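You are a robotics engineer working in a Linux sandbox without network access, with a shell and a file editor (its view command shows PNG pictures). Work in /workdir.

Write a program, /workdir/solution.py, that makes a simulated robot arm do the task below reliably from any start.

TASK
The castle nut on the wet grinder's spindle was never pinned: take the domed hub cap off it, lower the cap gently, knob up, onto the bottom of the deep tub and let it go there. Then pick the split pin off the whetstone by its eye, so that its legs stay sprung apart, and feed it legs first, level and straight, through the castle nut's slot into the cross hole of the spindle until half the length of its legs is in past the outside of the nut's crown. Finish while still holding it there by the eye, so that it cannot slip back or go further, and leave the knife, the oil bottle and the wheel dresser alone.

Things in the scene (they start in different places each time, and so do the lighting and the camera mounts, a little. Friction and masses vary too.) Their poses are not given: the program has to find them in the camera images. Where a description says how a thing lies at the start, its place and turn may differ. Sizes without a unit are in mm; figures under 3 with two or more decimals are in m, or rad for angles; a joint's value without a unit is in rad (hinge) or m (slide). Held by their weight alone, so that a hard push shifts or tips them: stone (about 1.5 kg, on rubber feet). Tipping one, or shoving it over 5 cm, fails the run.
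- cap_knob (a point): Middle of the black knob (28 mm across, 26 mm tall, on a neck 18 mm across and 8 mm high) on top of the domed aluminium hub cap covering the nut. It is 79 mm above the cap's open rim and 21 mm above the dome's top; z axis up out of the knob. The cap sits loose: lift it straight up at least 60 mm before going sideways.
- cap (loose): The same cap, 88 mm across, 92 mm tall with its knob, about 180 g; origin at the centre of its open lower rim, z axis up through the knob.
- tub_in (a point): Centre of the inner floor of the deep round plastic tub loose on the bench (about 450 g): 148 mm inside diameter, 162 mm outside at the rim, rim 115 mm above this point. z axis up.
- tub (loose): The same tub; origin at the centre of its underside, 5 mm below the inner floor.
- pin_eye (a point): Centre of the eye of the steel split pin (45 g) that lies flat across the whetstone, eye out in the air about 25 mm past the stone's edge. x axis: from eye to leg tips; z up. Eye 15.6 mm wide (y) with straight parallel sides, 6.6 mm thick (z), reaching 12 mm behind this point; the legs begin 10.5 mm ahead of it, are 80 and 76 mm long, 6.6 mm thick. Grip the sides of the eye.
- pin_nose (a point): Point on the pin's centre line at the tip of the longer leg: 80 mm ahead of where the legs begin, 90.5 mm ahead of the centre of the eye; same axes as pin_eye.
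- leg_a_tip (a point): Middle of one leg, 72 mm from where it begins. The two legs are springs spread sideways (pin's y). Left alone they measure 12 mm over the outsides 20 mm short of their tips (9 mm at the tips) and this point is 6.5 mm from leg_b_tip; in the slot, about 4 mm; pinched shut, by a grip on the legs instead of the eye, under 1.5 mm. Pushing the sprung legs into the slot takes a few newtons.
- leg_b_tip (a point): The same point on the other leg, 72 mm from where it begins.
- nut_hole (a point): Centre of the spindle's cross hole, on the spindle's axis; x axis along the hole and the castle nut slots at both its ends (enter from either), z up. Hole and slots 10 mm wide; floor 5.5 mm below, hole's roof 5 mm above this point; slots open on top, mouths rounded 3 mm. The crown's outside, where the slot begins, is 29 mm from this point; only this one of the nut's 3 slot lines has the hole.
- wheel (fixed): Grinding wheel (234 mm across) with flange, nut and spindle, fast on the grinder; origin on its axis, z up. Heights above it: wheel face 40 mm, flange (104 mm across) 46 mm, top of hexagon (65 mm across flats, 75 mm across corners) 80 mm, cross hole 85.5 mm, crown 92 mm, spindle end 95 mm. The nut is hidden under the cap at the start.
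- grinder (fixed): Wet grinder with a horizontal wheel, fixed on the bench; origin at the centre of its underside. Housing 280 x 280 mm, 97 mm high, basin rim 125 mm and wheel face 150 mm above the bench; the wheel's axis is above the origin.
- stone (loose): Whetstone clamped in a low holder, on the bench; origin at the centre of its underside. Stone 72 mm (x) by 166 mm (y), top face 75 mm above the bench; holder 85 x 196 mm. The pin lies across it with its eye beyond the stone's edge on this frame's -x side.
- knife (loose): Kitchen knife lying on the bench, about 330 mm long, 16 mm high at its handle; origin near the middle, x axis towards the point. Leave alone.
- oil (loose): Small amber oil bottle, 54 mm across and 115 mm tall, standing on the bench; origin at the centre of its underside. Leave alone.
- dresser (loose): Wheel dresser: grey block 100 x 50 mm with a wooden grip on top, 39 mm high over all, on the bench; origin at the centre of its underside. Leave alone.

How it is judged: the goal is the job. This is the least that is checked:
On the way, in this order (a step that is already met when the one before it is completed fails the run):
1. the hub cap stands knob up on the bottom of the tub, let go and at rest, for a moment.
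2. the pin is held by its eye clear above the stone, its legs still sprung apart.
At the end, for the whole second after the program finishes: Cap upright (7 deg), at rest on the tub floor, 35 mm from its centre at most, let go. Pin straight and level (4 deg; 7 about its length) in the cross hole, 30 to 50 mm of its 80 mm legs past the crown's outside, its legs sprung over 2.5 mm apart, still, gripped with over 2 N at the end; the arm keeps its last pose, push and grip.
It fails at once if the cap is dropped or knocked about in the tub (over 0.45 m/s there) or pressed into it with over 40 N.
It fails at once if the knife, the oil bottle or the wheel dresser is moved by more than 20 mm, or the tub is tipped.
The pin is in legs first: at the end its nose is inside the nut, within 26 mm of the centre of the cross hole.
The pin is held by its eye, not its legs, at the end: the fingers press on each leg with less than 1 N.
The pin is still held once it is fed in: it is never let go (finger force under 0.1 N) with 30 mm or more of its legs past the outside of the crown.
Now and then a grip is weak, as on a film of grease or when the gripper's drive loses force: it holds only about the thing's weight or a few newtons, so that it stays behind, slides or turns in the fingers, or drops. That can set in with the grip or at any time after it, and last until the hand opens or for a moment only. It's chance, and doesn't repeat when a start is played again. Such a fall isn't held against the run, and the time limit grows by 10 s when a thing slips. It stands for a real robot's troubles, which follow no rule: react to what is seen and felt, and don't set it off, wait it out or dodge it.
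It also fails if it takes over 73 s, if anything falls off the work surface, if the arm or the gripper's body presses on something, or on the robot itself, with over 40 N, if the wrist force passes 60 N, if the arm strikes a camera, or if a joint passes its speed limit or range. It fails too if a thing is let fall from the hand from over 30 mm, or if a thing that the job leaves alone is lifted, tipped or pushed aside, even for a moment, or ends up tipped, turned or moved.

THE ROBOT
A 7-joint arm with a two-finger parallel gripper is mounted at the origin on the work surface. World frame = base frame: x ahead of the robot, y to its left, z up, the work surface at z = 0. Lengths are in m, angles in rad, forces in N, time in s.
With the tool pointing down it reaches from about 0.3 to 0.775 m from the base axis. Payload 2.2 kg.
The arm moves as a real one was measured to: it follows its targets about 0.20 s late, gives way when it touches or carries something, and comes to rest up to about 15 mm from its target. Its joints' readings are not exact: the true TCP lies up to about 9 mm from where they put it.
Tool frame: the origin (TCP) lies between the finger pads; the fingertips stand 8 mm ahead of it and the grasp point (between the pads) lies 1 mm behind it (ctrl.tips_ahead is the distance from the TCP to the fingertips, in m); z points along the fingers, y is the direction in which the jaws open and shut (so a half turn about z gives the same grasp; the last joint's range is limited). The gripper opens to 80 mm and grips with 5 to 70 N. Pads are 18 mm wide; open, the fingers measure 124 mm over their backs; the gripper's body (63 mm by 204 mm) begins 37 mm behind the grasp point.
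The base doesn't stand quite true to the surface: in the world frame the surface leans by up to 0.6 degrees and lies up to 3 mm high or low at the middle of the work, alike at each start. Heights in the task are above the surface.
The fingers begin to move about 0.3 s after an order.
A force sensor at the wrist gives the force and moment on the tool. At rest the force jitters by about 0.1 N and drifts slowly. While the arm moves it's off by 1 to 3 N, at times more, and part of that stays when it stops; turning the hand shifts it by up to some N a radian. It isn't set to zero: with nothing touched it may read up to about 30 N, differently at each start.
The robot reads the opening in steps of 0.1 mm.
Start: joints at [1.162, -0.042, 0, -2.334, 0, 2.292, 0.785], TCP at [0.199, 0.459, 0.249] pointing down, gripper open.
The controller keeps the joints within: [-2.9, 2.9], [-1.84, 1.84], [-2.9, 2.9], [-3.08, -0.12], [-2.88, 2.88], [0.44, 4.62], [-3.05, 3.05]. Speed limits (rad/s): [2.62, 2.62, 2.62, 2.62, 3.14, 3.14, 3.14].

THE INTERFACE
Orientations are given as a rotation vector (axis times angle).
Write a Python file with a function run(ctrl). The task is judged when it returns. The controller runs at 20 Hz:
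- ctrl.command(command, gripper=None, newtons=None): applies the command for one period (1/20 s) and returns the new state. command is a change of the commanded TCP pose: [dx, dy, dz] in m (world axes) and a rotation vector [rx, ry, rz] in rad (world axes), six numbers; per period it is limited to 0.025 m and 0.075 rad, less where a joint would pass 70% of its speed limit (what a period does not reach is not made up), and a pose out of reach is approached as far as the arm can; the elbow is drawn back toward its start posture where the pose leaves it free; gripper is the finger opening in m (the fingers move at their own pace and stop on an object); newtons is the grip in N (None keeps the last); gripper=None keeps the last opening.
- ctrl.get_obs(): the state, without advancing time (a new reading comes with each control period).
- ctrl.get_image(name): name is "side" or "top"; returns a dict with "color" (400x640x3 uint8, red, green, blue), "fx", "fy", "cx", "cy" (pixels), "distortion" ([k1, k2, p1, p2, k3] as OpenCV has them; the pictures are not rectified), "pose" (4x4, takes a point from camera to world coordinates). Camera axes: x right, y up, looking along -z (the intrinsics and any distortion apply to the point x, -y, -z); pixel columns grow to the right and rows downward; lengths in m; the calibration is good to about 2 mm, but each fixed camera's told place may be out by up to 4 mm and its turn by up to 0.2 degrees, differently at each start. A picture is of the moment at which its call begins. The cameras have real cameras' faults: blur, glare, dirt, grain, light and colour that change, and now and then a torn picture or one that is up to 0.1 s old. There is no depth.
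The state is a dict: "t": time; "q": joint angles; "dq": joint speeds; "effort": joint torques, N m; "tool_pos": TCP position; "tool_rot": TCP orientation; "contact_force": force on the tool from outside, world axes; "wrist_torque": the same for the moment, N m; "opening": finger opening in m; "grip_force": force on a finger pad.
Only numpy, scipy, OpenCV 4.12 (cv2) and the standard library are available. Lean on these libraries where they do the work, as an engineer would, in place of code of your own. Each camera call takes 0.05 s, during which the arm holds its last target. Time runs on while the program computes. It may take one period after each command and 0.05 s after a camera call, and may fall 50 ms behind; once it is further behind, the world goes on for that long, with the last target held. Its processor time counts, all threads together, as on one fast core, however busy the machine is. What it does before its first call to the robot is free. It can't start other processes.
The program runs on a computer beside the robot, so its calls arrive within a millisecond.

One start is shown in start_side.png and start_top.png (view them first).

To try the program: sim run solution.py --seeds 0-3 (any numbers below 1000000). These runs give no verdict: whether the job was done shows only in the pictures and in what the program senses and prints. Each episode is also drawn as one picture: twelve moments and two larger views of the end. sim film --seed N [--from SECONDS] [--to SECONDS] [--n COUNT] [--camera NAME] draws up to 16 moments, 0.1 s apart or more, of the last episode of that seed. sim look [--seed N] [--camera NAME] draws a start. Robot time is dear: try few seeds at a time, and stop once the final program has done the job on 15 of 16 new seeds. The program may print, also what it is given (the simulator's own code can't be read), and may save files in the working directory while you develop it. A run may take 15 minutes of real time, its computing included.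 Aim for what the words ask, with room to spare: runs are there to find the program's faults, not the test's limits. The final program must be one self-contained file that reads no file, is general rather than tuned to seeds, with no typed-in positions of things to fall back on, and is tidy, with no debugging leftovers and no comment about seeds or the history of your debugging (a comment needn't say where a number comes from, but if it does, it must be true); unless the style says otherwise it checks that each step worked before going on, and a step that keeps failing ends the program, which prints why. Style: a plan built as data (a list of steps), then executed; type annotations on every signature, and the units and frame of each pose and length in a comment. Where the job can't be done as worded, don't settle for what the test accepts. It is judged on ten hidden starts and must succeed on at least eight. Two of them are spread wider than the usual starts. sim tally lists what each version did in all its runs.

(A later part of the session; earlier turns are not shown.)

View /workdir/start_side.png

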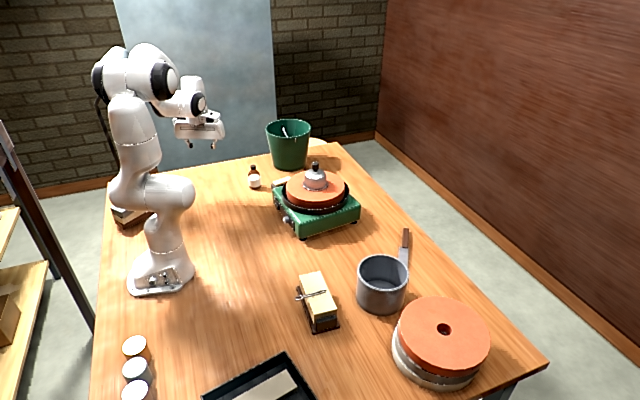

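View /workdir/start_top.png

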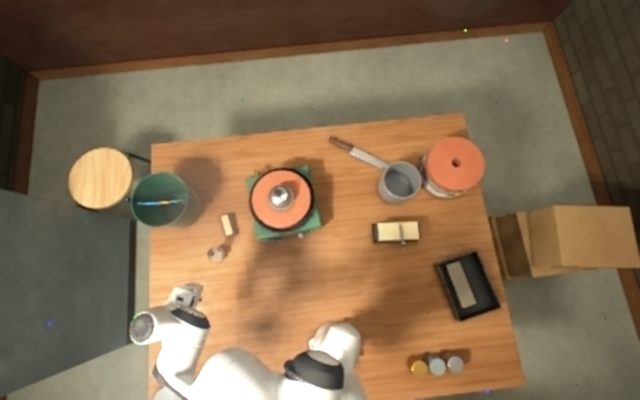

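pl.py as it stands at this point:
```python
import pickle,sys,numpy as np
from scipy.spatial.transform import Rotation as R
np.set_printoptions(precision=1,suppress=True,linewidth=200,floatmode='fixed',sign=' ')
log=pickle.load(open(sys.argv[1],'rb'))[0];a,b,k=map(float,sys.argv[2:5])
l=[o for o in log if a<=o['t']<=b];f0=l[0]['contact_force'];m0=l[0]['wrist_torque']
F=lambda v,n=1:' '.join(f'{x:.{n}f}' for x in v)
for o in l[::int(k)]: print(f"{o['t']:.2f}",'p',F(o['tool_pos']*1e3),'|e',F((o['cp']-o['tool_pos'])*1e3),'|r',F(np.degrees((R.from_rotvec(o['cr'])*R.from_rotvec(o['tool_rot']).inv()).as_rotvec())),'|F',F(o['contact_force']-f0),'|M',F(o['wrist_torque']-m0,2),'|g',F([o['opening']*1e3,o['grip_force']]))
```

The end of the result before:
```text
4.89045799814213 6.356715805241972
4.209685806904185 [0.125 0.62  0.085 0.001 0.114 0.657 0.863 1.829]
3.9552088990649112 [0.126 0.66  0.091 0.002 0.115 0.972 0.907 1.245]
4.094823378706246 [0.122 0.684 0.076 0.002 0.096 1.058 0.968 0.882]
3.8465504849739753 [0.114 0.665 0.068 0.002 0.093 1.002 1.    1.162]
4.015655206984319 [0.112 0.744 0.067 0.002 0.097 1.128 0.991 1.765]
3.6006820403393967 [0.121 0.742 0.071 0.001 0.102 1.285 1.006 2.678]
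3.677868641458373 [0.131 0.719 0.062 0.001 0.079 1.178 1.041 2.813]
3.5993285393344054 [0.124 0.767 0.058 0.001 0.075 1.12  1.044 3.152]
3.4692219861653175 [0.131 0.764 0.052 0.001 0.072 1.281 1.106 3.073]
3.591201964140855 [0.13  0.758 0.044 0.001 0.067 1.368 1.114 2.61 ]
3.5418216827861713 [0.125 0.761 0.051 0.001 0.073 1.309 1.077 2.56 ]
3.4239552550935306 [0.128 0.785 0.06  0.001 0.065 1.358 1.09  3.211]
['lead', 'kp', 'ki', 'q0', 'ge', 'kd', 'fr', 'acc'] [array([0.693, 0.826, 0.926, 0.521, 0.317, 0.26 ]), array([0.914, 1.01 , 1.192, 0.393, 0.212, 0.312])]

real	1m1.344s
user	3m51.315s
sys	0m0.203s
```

```bash
cd /workdir; sed -i "s/^G = .*/G = dict(lead=0.125, kp=0.75, ki=0.07, q0=0.0013, ge=0.08, kd=1.2, fr=1.0, acc=2.5)/" p2_arm.py
cat >> p1_vis.py <<'E'


def find_pin(view, stone, stone_yaw):
    xs, ys = np.arange(-0.09, 0.033, 0.001), span(0.1, 0.001)
    origin = stone + UP * PIN_HALF_THICK
    rgb = view.colours(plane(origin, stone_yaw, xs, ys))
    background = ndimage.median_filter(rgb[:, ::4], size=(1, 13, 1)).repeat(4, axis=1)[:, :len(ys)]
    odd = np.linalg.norm(rgb - background, axis=-1)
    odd = cv2.GaussianBlur(np.tanh(odd / np.percentile(odd[:, 35:-35], 96)), (0, 0), 1.5)
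    body = np.array([(x, y) for x in np.arange(-0.01, 0.011, 0.002) for y in (-0.005, 0.005)]
                    + [(x, y) for x in np.arange(0.012, 0.088, 0.003) for y in (-0.002, 0.002)])
    flank = body + np.sign(body) * [0, 0.010]
    def cover(shape, y, yaw):
        px = -STONE_HALF[0] - EYE_OVERHANG + shape[:, 0] * np.cos(yaw) - shape[:, 1] * np.sin(yaw)
        py = y + shape[:, 0] * np.sin(yaw) + shape[:, 1] * np.cos(yaw)
        return ndimage.map_coordinates(odd, [(px - xs[0]) * 1000, (py - ys[0]) * 1000], order=1).mean(-1)
    y, yaw = (g[..., None] for g in np.meshgrid(span(0.07, 0.001), span(0.36, 0.02)))
    score = cover(body, y, yaw) - cover(flank, y, yaw)
    k = peak(score)
    return origin + turn(stone_yaw) @ [-STONE_HALF[0] - EYE_OVERHANG, y[k][0], 0], stone_yaw + yaw[k][0], score[k]


def find_slots(top, wheel):
    angles = np.arctan2(CIRCLE[:, 1], CIRCLE[:, 0])
    radii = np.array([0.020, 0.023, 0.026])
    light = np.log(top.colours(wheel + UP * 0.050 + radii[:, None, None] * CIRCLE).mean(-1) + 10).mean(0)
    wave = -np.mean(light * np.exp(6j * angles))
    return np.angle(wave) / 6, abs(wave)
E
cat >> p2_arm.py <<'E'

    def hold(self, seconds):
        for _ in range(round(seconds / DT)):
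            self.track(*self.goals[-1])

    def settle(self, tolerance=0.001, seconds=0.8):
        for n in range(round(seconds / DT)):
            self.track(*self.goals[-1])
            if n >= 2 and np.linalg.norm(self.error * [1, 1, 1, 0.05, 0.05, 0.05]) < tolerance:
                break

    def wrench(self, n=1):
        return np.median([np.r_[o["contact_force"], o["wrist_torque"]] for o in self.history[-n:]], axis=0)

    def feel(self, direction, distance, speed, gauge):
        start, rot = self.goals[-1]
        zero = self.wrench(3)
        before = 0.0
        for travelled in np.arange(1, distance / speed / DT + 1) * speed * DT:
            self.track(start + direction * travelled, rot)
            now = (self.wrench() - zero) @ gauge
            if now > 1 and before > 0.5:
                self.goals = [(start + direction * ((self.pos - start) @ direction), rot)] * 3
                return True
            before = now
        return False

    def open(self, width):
        self.fingers = (width, None)
        for _ in range(30):
            self.send(np.zeros(6))
            if self.obs["opening"] > width - 0.004:
                break

    def close(self, newtons, dwell=2):
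        self.fingers = (0.0, newtons)
        for n in range(34):
            if self.obs["grip_force"] > 1:
                self.send(np.zeros(6))
            else:
                self.track(*self.goals[-1])
            if n > 8 + dwell and abs(self.obs["opening"] - self.history[-1 - dwell]["opening"]) < 0.0003:
                break
        self.goals = [(self.pos, self.rot)] * 3
        return self.obs["opening"]
E
cat > e2.py <<'E'
import pickle
np.set_printoptions(precision=4,suppress=True)
def run(ctrl):
    ims={};a=Arm(ctrl);send=a.send
    def s2(c): send(c);a.history[-1]=dict(a.obs,cp=a.sent[0],cr=a.sent[1].as_rotvec(),gp=a.goals[-2][0],gr=a.goals[-2][1].as_rotvec())
    a.send=s2
    def shots(tag):
        ims[tag]={n:[ctrl.get_image(n) for _ in range(3)] for n in('top','side')}
        return View(ims[tag]['top']),View(ims[tag]['side'])
    def P(*x):print('%.1f'%a.obs['t'],*x)
    top,side=shots('start')
    w,_=find_wheel(top);tub=find_tub(top,side,w)[0][1];st,sy,_=find_stone(top,[w,tub]);eye,py,q=find_pin(top,st,sy);P(eye,py,q,find_pin(side,st,sy))
    FZ=np.r_[UP/2.5,0,0,0];g=lambda:a.goals[-1][0]
    try:
        a.fingers=(.008,40)
        a.move(w+UP*.128,hand(0));a.settle(.002);a.feel(-UP,.04,.025,FZ);dz=a.pos[2]-.008-.248;P('dz',dz)
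        a.fingers=(.06,None);a.move(g()+UP*.004);a.hold(.3);a.move(w+UP*(.098+dz-.007));P(a.close(50))
        a.move(g()+UP*.085);a.move(np.r_[tub[:2],g()[2]],hand(0));a.move(np.r_[tub[:2],.105+dz]);a.hold(.1);P(a.feel(-UP,.03,.025,FZ),a.pos)
        a.open(.052);top,side=shots('nut');yaw,q=find_slots(top,w);P('slots',np.degrees(yaw),q)
        a.move(np.r_[g()[:2],.24+dz]);a.fingers=(.08,None)
        rad=np.arctan2(w[1],w[0]);yaws=sorted(yaw+np.arange(-3,4)*np.pi/3,key=lambda y:abs(y-rad*.5))[:3]
        A=[];B=[];Y=[]
        a.move(np.r_[w[:2],.23+dz],hand(yaws[1]));c=w[:2]
        for y in yaws[1],yaws[0],yaws[2]:
            a.move(np.r_[c,.215+dz],hand(y));a.move(np.r_[c,.182+dz]);op=a.close(50,4);m=a.rot.as_matrix()
            P('hex',op,a.pos-w,np.degrees([y,np.arctan2(m[1,0],m[0,0])]));A.append(m[:2,1]);B.append(m[:2,1]@(a.pos-w)[:2]);Y.append(np.arctan2(m[1,0],m[0,0])-y)
            r=np.linalg.lstsq(np.array(A),np.array(B));c=w[:2]+r[0];P(r[:2])
            a.open(.08);a.move(np.r_[c,.215+dz])
        off=np.r_[c-w[:2],dz];e=eye+off
        a.fingers=(.045,None);a.move(g()+UP*.02)
        a.move(np.r_[e[:2],.22],hand(py));a.move(e);a.settle();P('pin',a.close(70),a.pos-e);shots('grip')
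        a.move(np.r_[g()[:2],.225+dz],hand(py));shots('lift');P(a.obs['opening'])
        y=yaws[0]+Y[1];h=heading(y);hole=np.r_[c,.1955+dz];side_=heading(y+np.pi/2)
        nose=lambda:(a.pos+a.rot.apply([PIN_NOSE,0,0])-hole)@turn(y)
        a.move(hole-h*PIN_NOSE+UP*.03,hand(y));a.move(g()-UP*.008);a.settle();P(a.feel(-UP,.02,.01,np.r_[0,0,0,-side_/.05]),nose());nz=nose()[2]-.0128
        a.move(g()+UP*.004);a.move(g()-h*.045);a.move(g()-UP*.028);a.settle();P(a.feel(h,.025,.015,np.r_[0,0,0,side_/.15]),nose());nx=nose()[0]+.0325
        a.move(g()-h*.004);a.move(hole+h*(nx-PIN_NOSE-.036)+UP*nz);a.settle(.0005);P(nose())
        P(a.feel(h,.047,.02,np.r_[-h/9,0,0,0]),nose()-[nx,0,nz]);a.hold(.3);shots('end')
    finally:
        pickle.dump((a.history[1:],ims),open('/workdir/data/e2_%d.pkl'%int(w[0]*1e3),'wb'))
E
cat p0_head.py p1_vis.py p2_arm.py e2.py > dev.py; sim run dev.py --seeds 1-1; sed -i "s/o\['cp'\]/o['gp']/; s/o\['cr'\]/o['gr']/" pl.py; python3 pl.py data/e2_452.pkl 0 70 4
```

```text
seed 1: ran (42.19 s, 0.34 s of it while the program computed)
  peaks (forces smoothed over 0.04 s; joint_speed as a share of its limit): {'wrist_N': 45.18, 'joint_speed': 0.42}
  printed:
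    0.0 [ 0.3503 -0.4304  0.0783] -0.3661786985904248 0.57076246 (array([ 0.3484, -0.434 ,  0.0783]), np.float64(-0.4261786985904248), np.float32(0.52388734))
    3.4 dz 0.0009286639354009196
    5.3 0.02673
    9.2 True [ 0.5309 -0.228   0.1022]
    9.8 slots -1.2519112967258843 0.09149225064633862
    14.5 hex 0.057915 [ 0.0065 -0.0041  0.0485] [58.7481 57.8961]
    14.5 (array([ 0.0065, -0.0041]), array([], dtype=float64))
    17.7 hex 0.07371 [ 0.0078 -0.0019  0.0336] [-1.2519 -1.2371]
    17.7 (array([ 0.0079, -0.0019]), array([], dtype=float64))
    20.8 hex 0.07371 [ 0.0082 -0.0016  0.0338] [-61.2519 -61.5358]
    20.8 (array([ 0.0081, -0.0017]), array([0.]))
    26.9 pin 0.015525 [ 0.0021  0.0024 -0.0002]
    28.1 0.015525
    34.2 False [0.     0.0001 0.0037]
    37.1 True [-0.0342 -0.0009 -0.023 ]
    38.7 [-0.0388 -0.0012 -0.0104]
    40.2 True [-0.0136 -0.0053 -0.0044]
seed 1 drawn, picture: /workdir/pics/film_9_1.png
1 run
0.63 p 198.8 458.9 249.6 |e -0.0 -0.0 -0.0 |r -0.0 0.0 0.0 |F 0.0 0.0 0.0 |M 0.00 0.00 0.00 |g 80.5 0.0
0.83 p 207.8 451.6 248.7 |e 4.2 -4.9 2.4 |r 0.1 -0.1 -0.6 |F -2.8 1.1 -0.0 |M 0.14 0.18 0.00 |g 80.5 0.0
1.03 p 250.2 418.0 252.1 |e -4.1 -2.8 2.8 |r 0.0 -0.2 -0.4 |F -1.2 -0.9 1.8 |M 0.06 -0.02 -0.02 |g 69.7 0.0
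1.23 p 295.0 372.7 259.5 |e -1.7 -1.2 0.7 |r -0.1 -0.1 -0.5 |F -1.4 0.8 0.2 |M 0.05 0.07 -0.03 |g 49.8 0.0
1.43 p 345.8 321.6 264.8 |e -0.4 1.6 1.2 |r -0.3 0.0 -0.5 |F 3.3 2.0 -2.4 |M 0.05 -0.00 -0.04 |g 29.8 0.0
1.63 p 392.7 273.2 272.8 |e 1.9 4.5 -1.3 |r -0.3 -0.2 -0.2 |F -1.9 0.5 -1.2 |M -0.02 0.01 -0.05 |g 10.5 0.0
1.83 p 432.2 240.8 276.2 |e 0.5 1.6 -0.4 |r -0.0 0.1 -0.1 |F -0.3 0.5 2.7 |M 0.07 -0.05 -0.05 |g 8.1 0.0
2.03 p 455.0 218.6 275.1 |e -3.2 6.0 2.8 |r 0.5 -0.1 0.3 |F -0.1 -0.6 -0.1 |M -0.03 -0.10 -0.04 |g 8.0 0.0
2.23 p 454.7 223.9 276.6 |e -1.9 -0.0 1.4 |r 0.5 0.1 -0.0 |F 0.1 0.6 -0.3 |M 0.13 0.03 -0.03 |g 8.0 0.0
2.43 p 453.6 224.7 277.1 |e -0.8 -0.9 0.9 |r 0.5 0.1 0.3 |F -1.7 -0.3 0.1 |M 0.14 0.00 -0.04 |g 8.0 0.0
2.63 p 453.9 219.4 276.6 |e -1.2 4.5 -1.1 |r 0.2 -0.0 0.3 |F -0.6 -0.4 0.6 |M 0.05 -0.05 -0.03 |g 8.0 0.0
2.83 p 450.9 224.7 269.3 |e 1.8 -0.8 1.2 |r 0.3 -0.1 -0.3 |F -1.3 0.5 0.2 |M 0.15 0.03 -0.03 |g 8.0 0.0
3.03 p 453.3 221.8 264.3 |e -0.6 2.1 1.2 |r 0.3 -0.1 0.2 |F -0.5 -0.3 0.2 |M 0.06 -0.02 -0.04 |g 8.0 0.0
3.23 p 452.4 222.7 260.4 |e 0.3 1.1 0.1 |r 0.2 -0.0 0.1 |F -0.7 0.2 -0.4 |M 0.09 0.01 -0.04 |g 8.0 0.0
3.43 p 452.1 224.4 256.9 |e 0.7 -0.6 -1.4 |r 0.1 0.1 0.0 |F -2.2 0.5 3.3 |M 0.18 0.24 -0.04 |g 8.0 1.5
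3.63 p 452.4 224.2 257.0 |e 0.3 -0.4 1.2 |r -0.0 0.1 0.2 |F -1.9 0.4 1.8 |M 0.12 0.24 -0.04 |g 8.0 1.0
3.83 p 453.6 223.4 259.7 |e -0.9 0.4 1.0 |r 0.0 0.0 0.2 |F -1.2 0.2 -0.4 |M 0.09 0.00 -0.03 |g 14.2 0.0
4.03 p 453.9 224.0 261.8 |e -1.2 -0.1 -0.8 |r -0.0 0.1 0.1 |F -1.3 0.2 -0.2 |M 0.08 0.01 -0.03 |g 33.6 0.0
4.23 p 453.5 224.4 261.7 |e -0.8 -0.5 -1.6 |r 0.0 0.1 0.1 |F -0.7 0.0 0.2 |M 0.12 -0.03 -0.03 |g 53.6 0.0
4.43 p 451.8 222.5 250.3 |e 0.9 1.3 -2.4 |r -0.0 0.1 0.0 |F -1.2 -0.6 1.0 |M 0.07 0.01 -0.04 |g 59.9 0.0
4.63 p 450.9 222.7 235.0 |e 1.9 1.1 6.9 |r 0.3 -0.4 -0.0 |F -0.7 -0.0 -1.1 |M 0.08 0.05 -0.05 |g 59.9 0.0
4.83 p 454.4 224.0 240.2 |e -1.7 -0.1 1.7 |r 0.0 0.2 0.0 |F -0.7 0.2 0.6 |M 0.11 -0.05 -0.04 |g 59.9 0.0
5.03 p 453.6 223.6 242.8 |e -0.9 0.2 -0.8 |r 0.1 0.0 0.0 |F -1.0 -0.3 0.1 |M 0.09 -0.01 -0.05 |g 44.3 0.0
5.23 p 453.7 223.4 242.8 |e -1.0 0.5 -0.9 |r 0.1 0.0 0.1 |F -1.4 0.1 0.2 |M 0.04 0.16 -0.02 |g 26.7 50.0
5.43 p 453.6 223.0 242.7 |e 0.0 -0.0 1.4 |r -0.0 0.0 -0.0 |F -1.2 -0.2 -0.9 |M 0.08 0.07 -0.03 |g 26.7 50.0
5.63 p 453.0 223.8 257.7 |e 0.6 -0.8 13.0 |r 0.3 -0.8 -0.1 |F -0.7 0.9 -4.6 |M 0.05 0.04 -0.04 |g 26.7 50.0
5.83 p 455.5 226.8 308.9 |e -1.9 -3.8 -0.4 |r -0.3 -0.1 -0.0 |F -0.2 0.4 -0.5 |M 0.15 -0.08 -0.03 |g 26.7 50.0
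6.03 p 450.6 223.2 332.1 |e 3.0 -0.2 -4.4 |r -0.5 0.0 0.1 |F -1.9 -1.1 -0.4 |M -0.02 0.11 -0.04 |g 26.7 50.0
6.23 p 451.9 215.1 325.6 |e 3.9 -5.4 2.0 |r -0.2 -0.6 0.2 |F -2.6 2.9 -2.3 |M 0.27 0.13 -0.04 |g 26.7 50.0
6.43 p 464.3 175.1 323.0 |e -2.7 -1.2 4.7 |r -0.3 -0.4 0.3 |F 0.2 1.4 -1.9 |M 0.11 -0.04 -0.03 |g 26.7 50.0
6.63 p 471.6 122.1 326.0 |e -1.3 -0.9 1.7 |r -0.4 -0.1 0.3 |F -0.9 -0.1 -1.7 |M 0.13 0.02 -0.04 |g 26.7 50.0
6.83 p 479.3 58.1 325.6 |e 1.4 -0.6 2.0 |r -0.4 -0.1 0.3 |F -1.6 1.2 -5.5 |M 0.10 -0.00 -0.03 |g 26.7 50.0
7.03 p 487.1 -12.0 326.7 |e 4.9 0.8 1.0 |r -0.6 0.1 0.3 |F -1.4 -0.2 -2.2 |M -0.01 0.09 -0.04 |g 26.7 50.0
7.23 p 500.6 -77.5 327.4 |e 2.6 -1.7 0.2 |r -0.0 0.3 0.1 |F -1.0 -0.8 -4.0 |M 0.10 -0.02 -0.03 |g 26.7 50.0
7.43 p 508.5 -143.6 325.3 |e 4.7 2.9 2.3 |r 0.2 -0.2 0.2 |F -0.9 -0.9 -2.0 |M -0.06 0.05 -0.04 |g 26.7 50.0
7.63 p 517.4 -191.5 327.5 |e 3.8 1.8 0.1 |r 0.2 0.0 0.0 |F -1.9 -1.1 -2.0 |M -0.04 0.01 -0.03 |g 26.7 50.0
7.83 p 523.8 -223.1 325.4 |e 2.5 2.6 2.3 |r 0.2 -0.2 0.1 |F -2.2 0.1 -1.3 |M -0.05 0.00 -0.04 |g 26.7 50.0
8.03 p 527.4 -233.6 324.3 |e 0.1 5.5 2.1 |r 0.3 -0.3 -0.0 |F -1.3 -0.9 -2.0 |M -0.17 -0.08 -0.04 |g 26.7 50.0
8.23 p 529.7 -224.9 305.9 |e -2.2 -3.2 -7.4 |r 0.0 0.3 -0.5 |F -1.4 1.7 -0.8 |M 0.16 -0.02 -0.04 |g 26.7 50.0
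8.43 p 525.4 -228.7 247.0 |e 2.2 0.6 -0.3 |r -0.1 -0.2 -0.2 |F -1.2 -0.3 -2.0 |M -0.04 0.12 -0.04 |g 26.7 50.0
8.63 p 527.4 -225.7 186.8 |e 0.1 -2.4 0.1 |r -0.0 -0.0 -0.2 |F -1.0 0.9 -2.5 |M 0.06 -0.02 -0.04 |g 26.7 50.0
8.83 p 525.3 -225.6 133.4 |e 2.2 -2.5 1.7 |r -0.1 -0.2 -0.2 |F -0.4 -0.9 -3.2 |M 0.06 0.05 -0.04 |g 26.7 50.0
9.03 p 523.4 -227.6 99.4 |e 4.1 -0.4 7.8 |r 0.0 -0.4 -0.1 |F -1.5 -0.9 -4.8 |M 0.00 0.07 -0.03 |g 26.7 50.0
9.23 p 530.9 -228.0 102.2 |e -3.4 -0.0 2.5 |r 0.0 0.4 -0.3 |F 0.2 -0.0 -0.8 |M 0.04 -0.05 -0.03 |g 26.7 50.0
9.43 p 531.3 -229.7 101.8 |e -3.8 1.6 0.4 |r -0.2 0.5 -0.0 |F -1.2 -0.1 -2.2 |M 0.01 0.06 -0.04 |g 26.7 50.0
9.63 p 530.4 -229.4 99.5 |e -2.9 1.3 2.7 |r -0.6 0.4 0.1 |F -1.4 0.1 0.2 |M 0.02 0.06 -0.01 |g 32.9 0.0
9.83 p 530.5 -228.7 99.0 |e -3.0 0.6 3.2 |r -0.9 0.5 0.1 |F -1.1 -0.1 0.4 |M 0.03 0.04 -0.04 |g 50.4 0.0
10.33 p 530.7 -229.5 103.9 |e -3.1 1.4 9.7 |r 0.0 0.1 -0.2 |F -0.3 -1.2 -2.1 |M -0.02 0.05 -0.04 |g 52.0 0.0
10.53 p 532.7 -225.3 149.5 |e -5.1 -2.8 3.9 |r -0.4 0.4 0.1 |F -0.8 -0.8 -1.3 |M 0.10 -0.00 -0.04 |g 52.0 0.0
10.73 p 529.7 -226.6 205.7 |e -2.2 -1.5 -4.4 |r -0.1 0.5 0.0 |F -2.3 -0.5 0.2 |M 0.03 0.06 -0.05 |g 52.0 0.0
10.93 p 531.1 -226.6 240.1 |e -3.5 -1.5 -4.5 |r -0.2 0.5 -0.0 |F -0.6 0.3 1.9 |M 0.05 0.01 -0.03 |g 52.0 0.0
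11.13 p 529.2 -226.0 246.7 |e -2.3 1.3 -5.9 |r -0.2 0.3 0.5 |F -1.2 -1.0 0.6 |M -0.07 0.05 -0.04 |g 52.0 0.0
11.33 p 527.5 -201.6 236.5 |e -4.7 2.3 3.8 |r -0.3 -0.1 0.4 |F -1.1 1.0 -0.6 |M -0.05 0.00 -0.04 |g 54.1 0.0
11.53 p 522.5 -154.4 240.5 |e -7.2 0.3 -1.2 |r -0.3 -0.1 0.5 |F -0.8 -2.6 0.5 |M -0.03 0.00 -0.06 |g 72.6 0.0
11.73 p 510.2 -94.2 239.0 |e -4.6 -0.9 -1.0 |r -0.3 -0.0 0.5 |F -0.5 -2.3 0.4 |M -0.02 0.04 -0.05 |g 79.9 0.0
11.93 p 498.3 -24.7 236.7 |e -3.8 -3.4 -0.1 |r -0.2 -0.1 0.4 |F 0.7 -1.0 1.7 |M 0.01 0.00 -0.06 |g 80.1 0.0
12.13 p 484.0 43.0 237.1 |e -1.1 -1.9 -2.1 |r 0.2 0.1 0.2 |F -0.0 0.3 -0.9 |M 0.01 0.02 -0.04 |g 80.1 0.0
12.33 p 470.3 107.8 235.6 |e 1.8 -1.2 -2.0 |r 0.4 0.3 0.0 |F 1.8 -1.1 -0.2 |M 0.09 -0.02 -0.04 |g 80.1 0.0
12.53 p 459.0 162.1 234.5 |e 3.8 0.7 -2.2 |r 0.4 0.3 -0.0 |F -1.0 -0.4 1.3 |M 0.04 0.06 -0.02 |g 80.1 0.0
12.73 p 455.3 204.4 232.2 |e 0.8 -0.9 -0.9 |r -0.1 0.2 -0.0 |F -0.3 -0.6 1.6 |M 0.06 -0.00 -0.02 |g 80.1 0.0
12.93 p 450.6 226.9 230.8 |e 2.3 -4.0 0.1 |r -0.2 -0.2 -0.2 |F 0.5 1.2 0.6 |M 0.09 0.04 -0.01 |g 80.1 0.0
13.13 p 453.4 223.5 229.9 |e -0.7 0.4 -3.8 |r -0.1 -0.1 0.2 |F 0.7 0.5 1.9 |M -0.04 -0.03 -0.03 |g 80.1 0.0
13.33 p 451.5 222.4 215.4 |e 1.2 1.5 1.1 |r -0.0 -0.1 -0.1 |F 0.7 -0.1 -0.8 |M -0.03 0.01 -0.02 |g 80.1 0.0
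13.53 p 452.1 223.8 210.9 |e 0.6 0.0 -5.4 |r -0.0 0.1 -0.1 |F -0.0 0.2 1.3 |M -0.00 -0.02 -0.02 |g 80.1 0.0
13.73 p 452.1 223.5 198.6 |e 0.6 0.3 -14.3 |r 0.0 0.9 0.2 |F -6.5 -10.2 35.4 |M -3.46 -0.21 -0.44 |g 79.9 19.6
13.93 p 452.2 223.5 198.7 |e 0.5 0.4 -14.4 |r 0.1 1.0 0.3 |F -7.5 -2.6 19.4 |M -1.01 0.97 -0.26 |g 79.9 9.9
14.13 p 454.6 222.1 198.6 |e -1.9 1.8 -14.2 |r -0.0 1.4 0.6 |F 2.8 -1.9 11.6 |M -0.60 -0.94 -0.03 |g 73.8 5.6
14.33 p 459.2 219.8 198.6 |e -6.4 4.1 -14.2 |r -0.3 1.9 0.9 |F 1.0 -6.7 17.8 |M -1.33 0.13 -0.20 |g 57.9 53.6
14.53 p 459.2 219.8 198.5 |e -6.5 4.1 -14.2 |r -0.2 1.9 0.9 |F -1.8 -4.0 19.6 |M -0.44 0.98 -0.15 |g 57.9 53.8
14.73 p 459.2 219.8 198.5 |e -0.0 -0.0 -0.0 |r 0.0 0.0 -0.0 |F -2.5 -4.1 20.7 |M -0.34 1.33 -0.19 |g 57.9 54.1
14.93 p 461.0 218.5 198.6 |e -1.9 1.3 -0.1 |r -0.0 0.1 0.1 |F 6.2 -2.8 12.7 |M -0.34 -1.03 -0.08 |g 64.0 6.3
15.13 p 467.3 214.3 198.8 |e -8.1 5.4 -0.3 |r -0.1 0.4 0.4 |F 6.8 -4.4 13.8 |M -0.52 -1.00 -0.05 |g 79.1 6.6
15.33 p 461.1 220.1 202.0 |e -1.9 -0.3 5.2 |r 0.2 -0.1 -0.4 |F 0.0 -0.3 -1.3 |M 0.02 0.09 -0.02 |g 79.9 0.0
15.53 p 460.4 221.2 220.3 |e -1.2 -1.5 -4.4 |r 0.3 0.4 -0.6 |F -0.3 1.0 1.5 |M 0.04 0.04 -0.02 |g 80.1 0.0
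15.73 p 461.4 215.7 219.1 |e -2.2 4.0 -3.2 |r 0.3 0.1 -0.9 |F -0.2 0.3 -0.9 |M -0.06 0.05 0.00 |g 80.1 0.0
15.93 p 458.4 220.7 213.4 |e 0.8 -0.9 2.5 |r 0.3 -0.1 -1.1 |F -0.4 0.7 0.3 |M 0.11 0.08 -0.03 |g 80.1 0.0
16.13 p 461.4 216.3 216.1 |e -2.2 3.4 -0.2 |r 0.4 0.0 -1.0 |F -1.8 -1.2 -0.6 |M 0.00 0.01 -0.05 |g 80.1 0.0
16.33 p 459.2 218.6 215.5 |e 0.0 1.1 0.4 |r 0.3 0.1 -1.0 |F -0.9 -0.1 0.7 |M 0.10 0.06 -0.06 |g 80.1 0.0
16.53 p 459.4 218.4 215.9 |e -0.3 1.4 0.0 |r 0.4 -0.0 -0.5 |F -1.7 0.2 -0.3 |M 0.09 0.02 -0.06 |g 80.1 0.0
16.73 p 460.1 217.6 215.6 |e -0.9 2.2 -1.1 |r 0.4 -0.0 0.0 |F -1.0 0.1 0.7 |M 0.08 -0.03 -0.04 |g 80.1 0.0
16.93 p 458.2 219.9 199.2 |e 0.9 -0.1 -5.8 |r 0.0 0.3 -0.1 |F -0.4 0.3 2.3 |M 0.14 -0.01 -0.03 |g 80.1 0.0
17.13 p 456.3 219.6 175.0 |e 2.9 0.2 8.0 |r 0.2 -0.4 -0.0 |F -1.8 1.3 -1.1 |M 0.29 0.07 -0.04 |g 80.1 0.4
17.33 p 461.1 219.4 182.1 |e -1.9 0.4 0.8 |r -0.0 0.2 0.2 |F -0.8 1.5 -2.6 |M 0.49 -0.05 -0.05 |g 80.1 1.3
17.53 p 460.5 222.0 183.6 |e -1.4 -2.2 -0.7 |r -0.0 0.3 -0.0 |F 4.2 4.3 -4.4 |M 0.74 -1.05 -0.13 |g 73.7 50.0
17.73 p 460.5 222.0 183.6 |e -1.3 -2.2 -0.7 |r -0.0 0.3 -0.0 |F 4.4 3.7 -4.8 |M 0.59 -1.16 -0.13 |g 73.7 50.0
17.93 p 460.5 222.0 183.6 |e -0.0 0.0 -0.0 |r -0.0 0.0 0.0 |F 4.3 4.1 -4.8 |M 0.61 -1.15 -0.14 |g 73.7 50.0
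18.13 p 459.6 221.1 183.3 |e 0.9 0.8 0.3 |r 0.1 -0.3 0.0 |F -1.1 0.3 0.2 |M 0.10 0.02 -0.04 |g 78.6 0.0
18.33 p 462.5 220.8 191.6 |e -1.9 1.2 8.2 |r 0.2 -0.2 0.2 |F 0.4 0.2 -1.5 |M 0.11 -0.03 -0.04 |g 79.9 0.0
18.53 p 464.2 222.7 223.2 |e -3.6 -0.7 -7.2 |r 0.1 0.2 0.1 |F -2.1 -0.3 3.4 |M 0.08 0.02 -0.04 |g 80.1 0.0
18.73 p 457.9 220.6 217.9 |e 2.6 1.4 -2.0 |r 0.1 -0.0 -0.7 |F -2.6 -1.5 0.5 |M 0.08 0.08 -0.01 |g 80.1 0.0
18.93 p 459.5 219.9 212.6 |e 1.1 2.1 3.4 |r 0.1 -0.1 -0.7 |F -1.1 -0.8 0.1 |M 0.07 0.01 -0.01 |g 80.1 0.0
19.13 p 462.1 221.8 217.3 |e -1.5 0.2 -1.3 |r 0.1 -0.0 -0.7 |F -2.4 -1.3 -0.5 |M 0.10 0.02 -0.00 |g 80.1 0.0
19.33 p 461.4 221.6 215.5 |e -0.8 0.4 0.4 |r 0.2 -0.2 -0.7 |F -1.8 0.0 0.2 |M 0.14 -0.05 0.03 |g 80.1 0.0
19.53 p 461.4 221.7 215.5 |e -0.8 0.3 0.4 |r 0.2 -0.2 -0.3 |F -1.5 -0.0 -0.2 |M 0.14 -0.07 0.05 |g 80.1 0.0
19.73 p 461.1 222.0 215.4 |e -0.5 0.0 0.5 |r 0.2 -0.2 0.3 |F -1.9 0.8 0.1 |M 0.16 -0.10 0.05 |g 80.1 0.0
19.93 p 459.6 221.6 206.1 |e 1.0 0.4 -6.6 |r -0.2 0.3 0.5 |F -1.9 0.5 1.0 |M 0.14 -0.09 0.08 |g 80.1 0.0
20.13 p 458.6 221.2 178.5 |e 1.9 0.8 4.4 |r -0.1 0.0 0.3 |F -0.7 2.5 0.6 |M 0.38 -0.51 0.07 |g 80.1 1.0
20.33 p 461.2 222.4 179.9 |e -0.6 -0.4 3.0 |r -0.1 -0.1 0.3 |F -1.5 0.8 -0.2 |M 0.15 -0.09 0.07 |g 80.1 0.0
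20.53 p 460.9 222.2 183.8 |e -0.3 -0.2 -0.8 |r 0.0 -0.3 0.3 |F 0.7 1.7 -1.9 |M 0.52 -0.94 0.06 |g 73.7 50.0
20.73 p 460.9 222.2 183.8 |e -0.3 -0.2 -0.8 |r 0.0 -0.3 0.3 |F 0.9 1.5 -2.9 |M 0.51 -1.00 0.06 |g 73.7 50.0
20.93 p 460.9 222.2 183.8 |e 0.0 0.0 0.0 |r 0.0 -0.0 -0.0 |F 0.9 1.5 -2.6 |M 0.51 -0.98 0.05 |g 73.7 50.0
21.13 p 460.9 222.2 183.8 |e 0.0 -0.0 -0.0 |r -0.0 0.0 -0.0 |F -2.0 0.7 0.2 |M 0.11 -0.02 0.07 |g 76.0 0.0
21.33 p 460.8 222.2 187.0 |e 0.1 0.0 6.9 |r 0.1 -0.2 -0.0 |F -1.6 1.0 -1.6 |M 0.13 -0.08 0.08 |g 79.9 0.0
21.53 p 463.6 223.5 217.0 |e -2.8 -1.4 -2.4 |r 0.0 0.0 -0.0 |F -2.4 1.7 2.0 |M 0.16 -0.12 0.08 |g 80.1 0.0
21.73 p 461.4 222.4 225.3 |e -0.6 -0.3 -3.0 |r -0.1 0.2 -0.0 |F -1.8 0.1 0.5 |M 0.13 -0.06 0.08 |g 80.1 0.0
21.93 p 461.1 222.2 232.3 |e -0.3 -0.1 2.8 |r 0.1 -0.1 -0.0 |F -1.1 1.3 -0.7 |M 0.14 -0.09 0.08 |g 73.8 0.0
22.13 p 461.1 219.8 240.6 |e -1.2 -3.1 -4.8 |r -0.1 0.2 0.3 |F -0.8 2.5 0.6 |M 0.27 -0.14 0.06 |g 54.4 0.0
22.33 p 457.3 194.9 231.0 |e -0.9 -0.9 4.3 |r 0.2 -0.4 0.3 |F -1.7 1.3 0.2 |M 0.18 -0.08 0.07 |g 45.2 0.0
22.53 p 454.6 158.0 235.1 |e -4.1 -1.7 -0.8 |r -0.2 -0.3 0.6 |F -1.3 1.3 0.6 |M 0.20 -0.12 0.07 |g 45.0 0.0
22.73 p 444.5 107.6 232.8 |e -1.8 -1.1 0.3 |r -0.4 -0.4 0.7 |F -1.6 -0.6 0.2 |M 0.16 -0.07 0.06 |g 45.0 0.0
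22.93 p 435.5 46.2 231.4 |e -2.1 1.1 0.3 |r -0.4 -0.4 0.7 |F -0.5 1.8 1.8 |M 0.13 -0.10 0.06 |g 45.0 0.0
23.13 p 423.4 -19.2 231.3 |e -0.2 0.8 -1.2 |r -0.4 -0.1 0.7 |F -3.0 1.1 -2.4 |M 0.14 -0.07 0.04 |g 45.0 0.0
23.33 p 409.9 -88.3 229.5 |e 2.5 0.8 -1.1 |r -0.6 0.1 0.7 |F -3.2 1.4 1.2 |M 0.07 -0.08 0.03 |g 45.0 0.0
23.53 p 396.6 -153.5 228.7 |e 4.8 -3.9 -2.0 |r -0.8 0.5 0.6 |F -1.9 0.3 -0.8 |M 0.14 0.01 0.02 |g 45.0 0.0
23.73 p 387.4 -223.0 228.2 |e 3.4 -2.1 -3.2 |r 0.0 0.2 0.2 |F -2.8 -0.5 -1.0 |M 0.05 -0.03 0.03 |g 45.0 0.0
23.93 p 375.9 -285.2 225.6 |e 5.1 -2.6 -2.1 |r -0.4 0.5 0.4 |F -1.3 -0.3 -0.2 |M 0.09 0.01 0.01 |g 45.0 0.0
24.13 p 367.9 -340.6 225.9 |e 4.5 -2.1 -3.7 |r 0.2 0.2 0.2 |F -3.0 0.8 1.4 |M 0.05 0.01 0.00 |g 45.0 0.0
24.33 p 360.5 -386.8 223.9 |e 5.0 -0.1 -2.8 |r 0.1 0.1 0.1 |F -0.9 -3.2 0.4 |M 0.01 0.01 -0.00 |g 45.0 0.0
24.53 p 356.7 -417.6 221.3 |e 4.0 0.1 -0.9 |r 0.1 -0.3 -0.0 |F -1.0 0.0 -1.1 |M 0.04 0.02 -0.00 |g 45.0 0.0
24.73 p 356.3 -434.0 219.9 |e 2.2 2.5 0.1 |r 0.2 -0.4 -0.2 |F -0.8 -0.0 -0.0 |M -0.01 0.01 -0.01 |g 45.0 0.0
24.93 p 358.9 -432.6 215.4 |e -0.4 0.5 -5.8 |r -0.1 -0.1 -0.3 |F -0.7 0.1 1.5 |M 0.07 0.00 -0.01 |g 45.0 0.0
25.13 p 359.0 -428.4 178.8 |e -0.6 -3.8 -6.1 |r -0.1 0.4 -0.4 |F 0.4 1.5 1.0 |M 0.11 0.02 -0.02 |g 45.0 0.0
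25.33 p 356.6 -430.0 126.8 |e 1.8 -2.2 -0.3 |r -0.1 -0.1 -0.3 |F -2.0 0.1 -0.3 |M 0.04 0.04 -0.01 |g 45.0 0.0
25.53 p 356.7 -427.6 87.5 |e 1.7 -4.6 2.2 |r -0.2 -0.3 -0.3 |F -1.5 0.0 -2.1 |M 0.12 0.03 -0.00 |g 45.0 0.0
25.73 p 358.1 -432.2 73.2 |e 0.3 0.1 6.0 |r -0.3 -0.3 -0.1 |F -1.0 -0.6 -1.3 |M 0.06 0.01 -0.01 |g 45.0 0.0
25.93 p 360.9 -434.5 78.8 |e -2.5 2.3 0.5 |r -0.0 0.4 -0.0 |F -1.0 0.1 0.6 |M 0.04 -0.02 -0.01 |g 45.0 0.0
26.13 p 358.5 -431.2 79.3 |e -0.1 -1.0 -0.0 |r -0.1 0.1 -0.0 |F -2.1 0.0 -0.4 |M 0.10 0.07 -0.01 |g 45.0 0.0
26.33 p 359.8 -430.2 78.8 |e -1.4 -2.0 0.5 |r -0.0 0.0 -0.0 |F -0.8 0.4 0.0 |M 0.08 -0.01 -0.01 |g 45.0 0.0
26.53 p 357.7 -431.4 77.9 |e 0.7 -0.8 1.4 |r -0.2 0.0 -0.2 |F -1.9 -0.4 -0.5 |M 0.07 0.03 -0.01 |g 42.8 0.0
26.73 p 357.6 -431.9 78.7 |e 0.8 -0.3 0.5 |r -0.1 -0.0 0.0 |F -2.2 -0.3 0.5 |M 0.05 0.05 -0.02 |g 24.3 0.0
26.93 p 360.5 -429.8 79.0 |e -2.1 -2.4 0.2 |r -0.1 -0.1 -0.1 |F -1.2 0.5 -0.1 |M 0.11 -0.02 -0.01 |g 15.5 66.4
27.43 p 360.2 -431.1 82.1 |e 0.3 1.3 7.8 |r 0.0 -0.1 0.1 |F -1.9 0.3 -2.4 |M 0.07 0.05 -0.01 |g 15.5 66.4
27.63 p 365.0 -429.3 119.9 |e -4.5 -0.4 8.5 |r -0.1 -0.0 -0.1 |F -0.6 -0.3 -2.5 |M 0.09 -0.00 -0.01 |g 15.5 66.4
27.83 p 363.3 -429.3 178.2 |e -2.8 -0.5 -1.7 |r 0.1 0.4 -0.0 |F -1.7 0.3 1.7 |M 0.07 0.05 -0.01 |g 15.5 66.4
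28.03 p 363.1 -429.3 217.6 |e -2.6 -0.5 -2.5 |r -0.1 0.3 -0.0 |F -0.9 1.1 0.4 |M 0.08 0.03 -0.00 |g 15.5 66.4
28.53 p 361.2 -428.8 227.3 |e -0.7 -0.4 -1.4 |r -0.3 0.0 0.1 |F -1.0 -0.6 0.5 |M 0.02 0.00 -0.00 |g 15.5 66.4
28.73 p 363.7 -419.3 223.3 |e -3.0 4.2 2.6 |r -0.1 -0.0 0.1 |F -2.0 -0.9 -0.1 |M -0.06 0.02 -0.01 |g 15.5 66.4
28.93 p 365.8 -388.2 223.5 |e -4.7 3.7 2.4 |r -0.4 -0.2 0.1 |F -2.1 -0.6 0.2 |M 0.03 0.02 -0.01 |g 15.5 66.4
29.13 p 366.7 -344.6 225.1 |e -4.8 4.2 0.9 |r -0.3 -0.1 0.1 |F -1.5 -1.1 -0.1 |M 0.00 0.04 -0.01 |g 15.5 66.4
29.33 p 369.1 -287.2 224.1 |e -6.5 1.6 1.9 |r -0.4 -0.3 -0.0 |F -2.6 -1.4 -0.6 |M 0.04 0.00 -0.02 |g 15.5 66.4
29.53 p 368.4 -225.1 225.4 |e -4.8 2.2 0.7 |r 0.1 -0.6 -0.3 |F -0.8 -0.9 -1.3 |M 0.01 0.03 -0.02 |g 15.5 66.4
29.73 p 368.7 -154.6 225.7 |e -4.1 -0.6 0.5 |r 0.2 -0.4 -0.3 |F -0.8 2.0 -0.2 |M 0.09 0.02 -0.02 |g 15.5 66.4
29.93 p 368.1 -84.1 226.2 |e -2.5 -1.3 -0.0 |r 0.5 -0.0 -0.3 |F -0.3 -0.7 -1.0 |M 0.08 0.01 -0.02 |g 15.5 66.4
30.13 p 366.4 -15.0 227.5 |e 0.3 -1.2 -1.3 |r 0.5 0.2 -0.2 |F -0.6 0.9 -1.4 |M 0.10 0.04 -0.02 |g 15.5 66.4
30.33 p 363.3 49.4 227.0 |e 4.4 -0.1 -0.7 |r 0.7 0.4 -0.2 |F 0.1 0.0 -0.1 |M 0.15 0.07 -0.02 |g 15.5 66.4
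30.53 p 365.3 105.1 229.1 |e 3.3 3.4 -2.7 |r 0.7 0.6 -0.1 |F -0.9 -1.4 -0.6 |M 0.09 0.01 -0.03 |g 15.5 66.4
30.73 p 365.2 157.6 227.3 |e 4.2 0.7 -0.9 |r 0.3 0.1 0.0 |F -2.2 1.2 -0.6 |M 0.17 0.02 -0.03 |g 15.5 66.4
30.93 p 365.1 195.7 227.2 |e 4.8 0.3 -0.8 |r -0.1 -0.0 0.2 |F -0.6 -0.5 -1.2 |M 0.13 0.02 -0.04 |g 15.5 66.4
31.13 p 366.5 219.6 226.7 |e 3.7 -0.9 -0.3 |r 0.1 -0.1 0.1 |F -0.7 0.2 -1.1 |M 0.16 0.01 -0.03 |g 15.5 66.4
31.33 p 367.2 226.7 224.9 |e 3.1 -2.6 1.2 |r 0.1 -0.3 -0.0 |F -1.6 0.4 -0.7 |M 0.15 0.03 -0.03 |g 15.5 66.4
31.53 p 371.2 222.3 222.7 |e -0.9 1.7 -1.7 |r -0.1 -0.0 0.3 |F -0.4 -0.1 -0.2 |M 0.05 -0.05 -0.04 |g 15.5 66.4
31.73 p 367.2 224.2 214.6 |e 3.1 -0.1 3.9 |r 0.1 -0.3 0.1 |F -1.7 0.3 -0.3 |M 0.16 0.01 -0.04 |g 15.5 66.4
31.93 p 369.6 222.8 216.5 |e 0.7 1.3 1.9 |r -0.1 -0.2 0.1 |F -1.1 -0.1 -0.6 |M 0.06 -0.00 -0.02 |g 15.5 66.4
32.13 p 370.4 223.9 218.2 |e -0.1 0.2 0.2 |r -0.2 0.0 -0.1 |F -1.2 -0.4 -0.7 |M 0.08 0.02 -0.03 |g 15.5 66.4
32.33 p 369.4 225.2 218.4 |e 0.9 -1.1 -1.0 |r 0.0 0.1 0.1 |F -1.3 0.0 -0.0 |M 0.11 0.04 -0.03 |g 15.5 66.4
32.53 p 370.5 223.3 215.4 |e -0.1 0.7 0.0 |r 0.0 -0.2 0.1 |F -1.2 -0.3 -0.5 |M 0.06 0.00 -0.03 |g 15.5 66.4
32.73 p 369.3 224.1 212.3 |e 1.0 -0.0 1.1 |r 0.1 -0.1 0.1 |F -1.4 -0.4 -0.1 |M 0.10 0.02 -0.04 |g 15.5 66.4
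32.93 p 369.5 223.8 211.7 |e 0.8 0.3 -0.2 |r 0.0 0.0 0.0 |F -1.2 0.1 0.4 |M 0.09 0.02 -0.03 |g 15.5 66.4
33.13 p 369.7 223.4 209.1 |e 0.6 0.7 0.3 |r 0.1 -0.0 0.1 |F -1.4 -0.5 -0.5 |M 0.08 0.02 -0.04 |g 15.5 66.4
33.33 p 369.6 224.2 207.1 |e 0.7 -0.1 0.3 |r 0.0 -0.0 0.0 |F -1.2 -0.1 0.1 |M 0.10 0.02 -0.03 |g 15.5 66.4
33.53 p 370.0 223.5 205.5 |e 0.3 0.5 -0.0 |r 0.0 -0.0 0.1 |F -1.9 0.2 -0.3 |M 0.09 0.02 -0.03 |g 15.5 66.4
33.73 p 369.9 224.1 203.3 |e 0.5 -0.0 0.1 |r 0.0 0.0 0.0 |F -1.5 -0.1 -0.1 |M 0.08 0.01 -0.03 |g 15.5 66.4
33.93 p 370.3 224.0 202.1 |e 0.0 0.1 -0.6 |r -0.0 0.1 0.0 |F -1.5 -0.3 0.7 |M 0.09 -0.01 -0.03 |g 15.5 66.4
34.13 p 370.4 224.2 200.3 |e -0.0 -0.1 -0.9 |r -0.0 0.1 0.0 |F -1.2 -0.3 0.8 |M 0.08 -0.03 -0.04 |g 15.5 66.4
34.33 p 370.4 224.2 199.1 |e -0.0 -0.1 -0.0 |r -0.0 0.1 0.0 |F -1.7 -0.4 1.5 |M 0.07 -0.02 -0.04 |g 15.5 66.4
34.53 p 370.7 224.2 201.3 |e -0.3 -0.2 0.5 |r -0.2 0.2 0.1 |F -1.1 0.1 0.6 |M 0.08 0.00 -0.04 |g 15.5 66.4
34.73 p 369.8 224.6 203.6 |e -4.2 -0.4 -1.2 |r -0.2 0.0 0.0 |F 0.2 -0.8 0.3 |M 0.07 -0.18 -0.03 |g 15.5 66.4
34.93 p 344.7 227.3 198.7 |e -3.5 -2.6 3.7 |r 0.6 -0.4 -0.2 |F -0.8 -1.3 0.2 |M 0.11 -0.02 -0.04 |g 15.5 66.4
35.13 p 320.9 227.0 203.1 |e 4.5 -2.0 -0.6 |r 0.5 0.4 -0.5 |F -2.6 -0.2 0.1 |M 0.15 0.21 -0.03 |g 15.5 66.4
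35.33 p 325.6 223.2 197.0 |e -0.3 1.9 -8.5 |r -0.1 0.8 0.4 |F -0.1 -0.8 0.8 |M 0.06 -0.03 -0.04 |g 15.5 66.4
35.53 p 322.9 222.6 167.5 |e 2.4 2.4 6.9 |r 0.3 -0.4 0.2 |F 0.2 -0.4 -1.7 |M 0.15 -0.01 -0.03 |g 15.5 66.4
35.73 p 326.4 225.5 171.6 |e -1.0 -0.5 2.8 |r -0.1 0.1 0.1 |F -0.9 -0.4 -0.3 |M 0.13 -0.02 -0.03 |g 15.5 66.4
35.93 p 326.2 226.0 177.8 |e -0.9 -1.0 -3.4 |r -0.1 0.1 0.1 |F -0.9 0.1 0.1 |M 0.12 -0.01 -0.04 |g 15.5 66.4
36.13 p 324.8 224.6 176.2 |e 0.6 0.4 -1.7 |r -0.0 -0.1 0.1 |F -1.2 -0.2 -0.3 |M 0.08 0.05 -0.03 |g 15.5 66.4
36.33 p 324.9 224.8 173.5 |e 0.4 0.2 0.9 |r 0.0 -0.1 -0.1 |F -1.2 -0.3 -0.7 |M 0.11 0.01 -0.02 |g 15.5 66.4
36.53 p 327.7 223.8 173.5 |e 0.6 1.2 0.9 |r -0.0 -0.1 0.1 |F -1.3 0.3 -0.5 |M 0.09 0.04 -0.04 |g 15.5 66.4
36.73 p 332.8 223.0 174.3 |e -1.5 1.9 0.1 |r -0.1 -0.0 0.1 |F -1.0 -0.2 -0.1 |M 0.07 -0.00 -0.04 |g 15.5 66.4
36.93 p 334.5 224.3 173.6 |e -0.1 0.5 0.9 |r -0.1 -0.1 0.0 |F -1.4 0.3 -0.2 |M 0.11 0.03 -0.03 |g 15.5 66.4
37.13 p 336.1 224.1 173.5 |e 0.0 0.7 0.9 |r 0.0 -0.3 0.1 |F -3.2 0.1 -0.3 |M 0.15 0.43 -0.04 |g 15.5 66.5
37.33 p 335.3 225.1 173.6 |e -1.2 -0.3 0.8 |r 0.1 -0.2 -0.2 |F -1.0 0.3 -0.3 |M 0.10 -0.02 -0.03 |g 15.5 66.4
37.53 p 329.9 226.7 174.8 |e 2.2 -1.8 -0.4 |r -0.0 -0.0 -0.1 |F -1.1 0.1 -0.2 |M 0.11 0.06 -0.03 |g 15.5 66.4
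37.73 p 330.7 225.7 178.2 |e 1.7 -0.8 2.7 |r -0.1 0.1 0.1 |F -1.3 0.6 -1.4 |M 0.09 0.06 -0.03 |g 15.5 66.4
37.93 p 335.7 224.7 189.6 |e -3.0 0.2 -2.3 |r -0.2 0.1 0.1 |F -1.2 -0.1 0.8 |M 0.07 -0.04 -0.03 |g 15.5 66.4
38.13 p 333.0 226.1 189.7 |e -0.4 -1.2 -2.4 |r -0.2 0.1 -0.2 |F -1.1 0.1 -0.0 |M 0.12 0.03 -0.03 |g 15.5 66.4
38.33 p 330.7 224.5 187.3 |e 2.0 0.4 0.0 |r 0.1 -0.1 -0.1 |F -0.8 -0.4 0.0 |M 0.08 0.02 -0.03 |g 15.5 66.4
38.53 p 331.4 224.7 187.2 |e 1.2 0.2 0.1 |r 0.1 0.1 -0.1 |F -0.7 -0.1 -0.2 |M 0.10 0.02 -0.03 |g 15.5 66.4
38.73 p 331.9 223.6 186.2 |e 0.7 1.3 1.2 |r 0.1 -0.1 0.1 |F -1.1 -0.0 -0.2 |M 0.08 0.03 -0.03 |g 15.5 66.4
38.93 p 337.4 223.8 188.0 |e -0.8 1.0 -0.7 |r -0.1 0.1 0.1 |F -1.1 0.4 -0.2 |M 0.08 0.01 -0.03 |g 15.5 66.4
39.13 p 341.2 224.1 186.9 |e -0.6 0.7 0.4 |r -0.0 0.0 0.1 |F -1.6 0.0 -0.3 |M 0.09 0.01 -0.03 |g 15.5 66.4
39.33 p 344.4 224.4 187.0 |e 0.2 0.2 0.3 |r -0.0 -0.1 0.1 |F -2.8 0.3 -0.2 |M 0.00 0.27 -0.09 |g 15.5 66.7
39.53 p 346.3 223.3 186.3 |e 2.3 1.3 1.0 |r 0.1 -0.3 0.2 |F -4.9 -1.3 0.4 |M -0.16 0.71 -0.19 |g 15.5 67.2
39.73 p 347.1 223.1 185.4 |e 5.5 1.4 1.9 |r 0.3 -0.6 0.3 |F -8.6 -0.9 0.4 |M -0.19 1.46 -0.28 |g 15.7 67.7
39.93 p 350.4 221.6 185.3 |e 6.2 2.7 2.0 |r 0.3 -0.6 0.5 |F -5.2 -5.0 0.2 |M -0.76 0.75 -0.47 |g 15.7 68.4
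40.13 p 354.7 219.7 184.9 |e 5.9 4.6 2.4 |r 0.3 -0.7 0.5 |F -8.3 -3.8 0.8 |M -0.74 1.35 -0.45 |g 15.7 68.5
40.33 p 355.0 220.0 183.6 |e 0.0 4.4 3.8 |r 0.4 -0.8 0.5 |F -11.0 -4.7 0.6 |M -0.85 1.89 -0.51 |g 15.8 68.9
40.53 p 354.6 220.8 185.0 |e 0.5 3.6 2.3 |r 0.3 -0.6 0.4 |F -6.8 -5.4 0.3 |M -1.06 1.09 -0.57 |g 15.8 69.1
```

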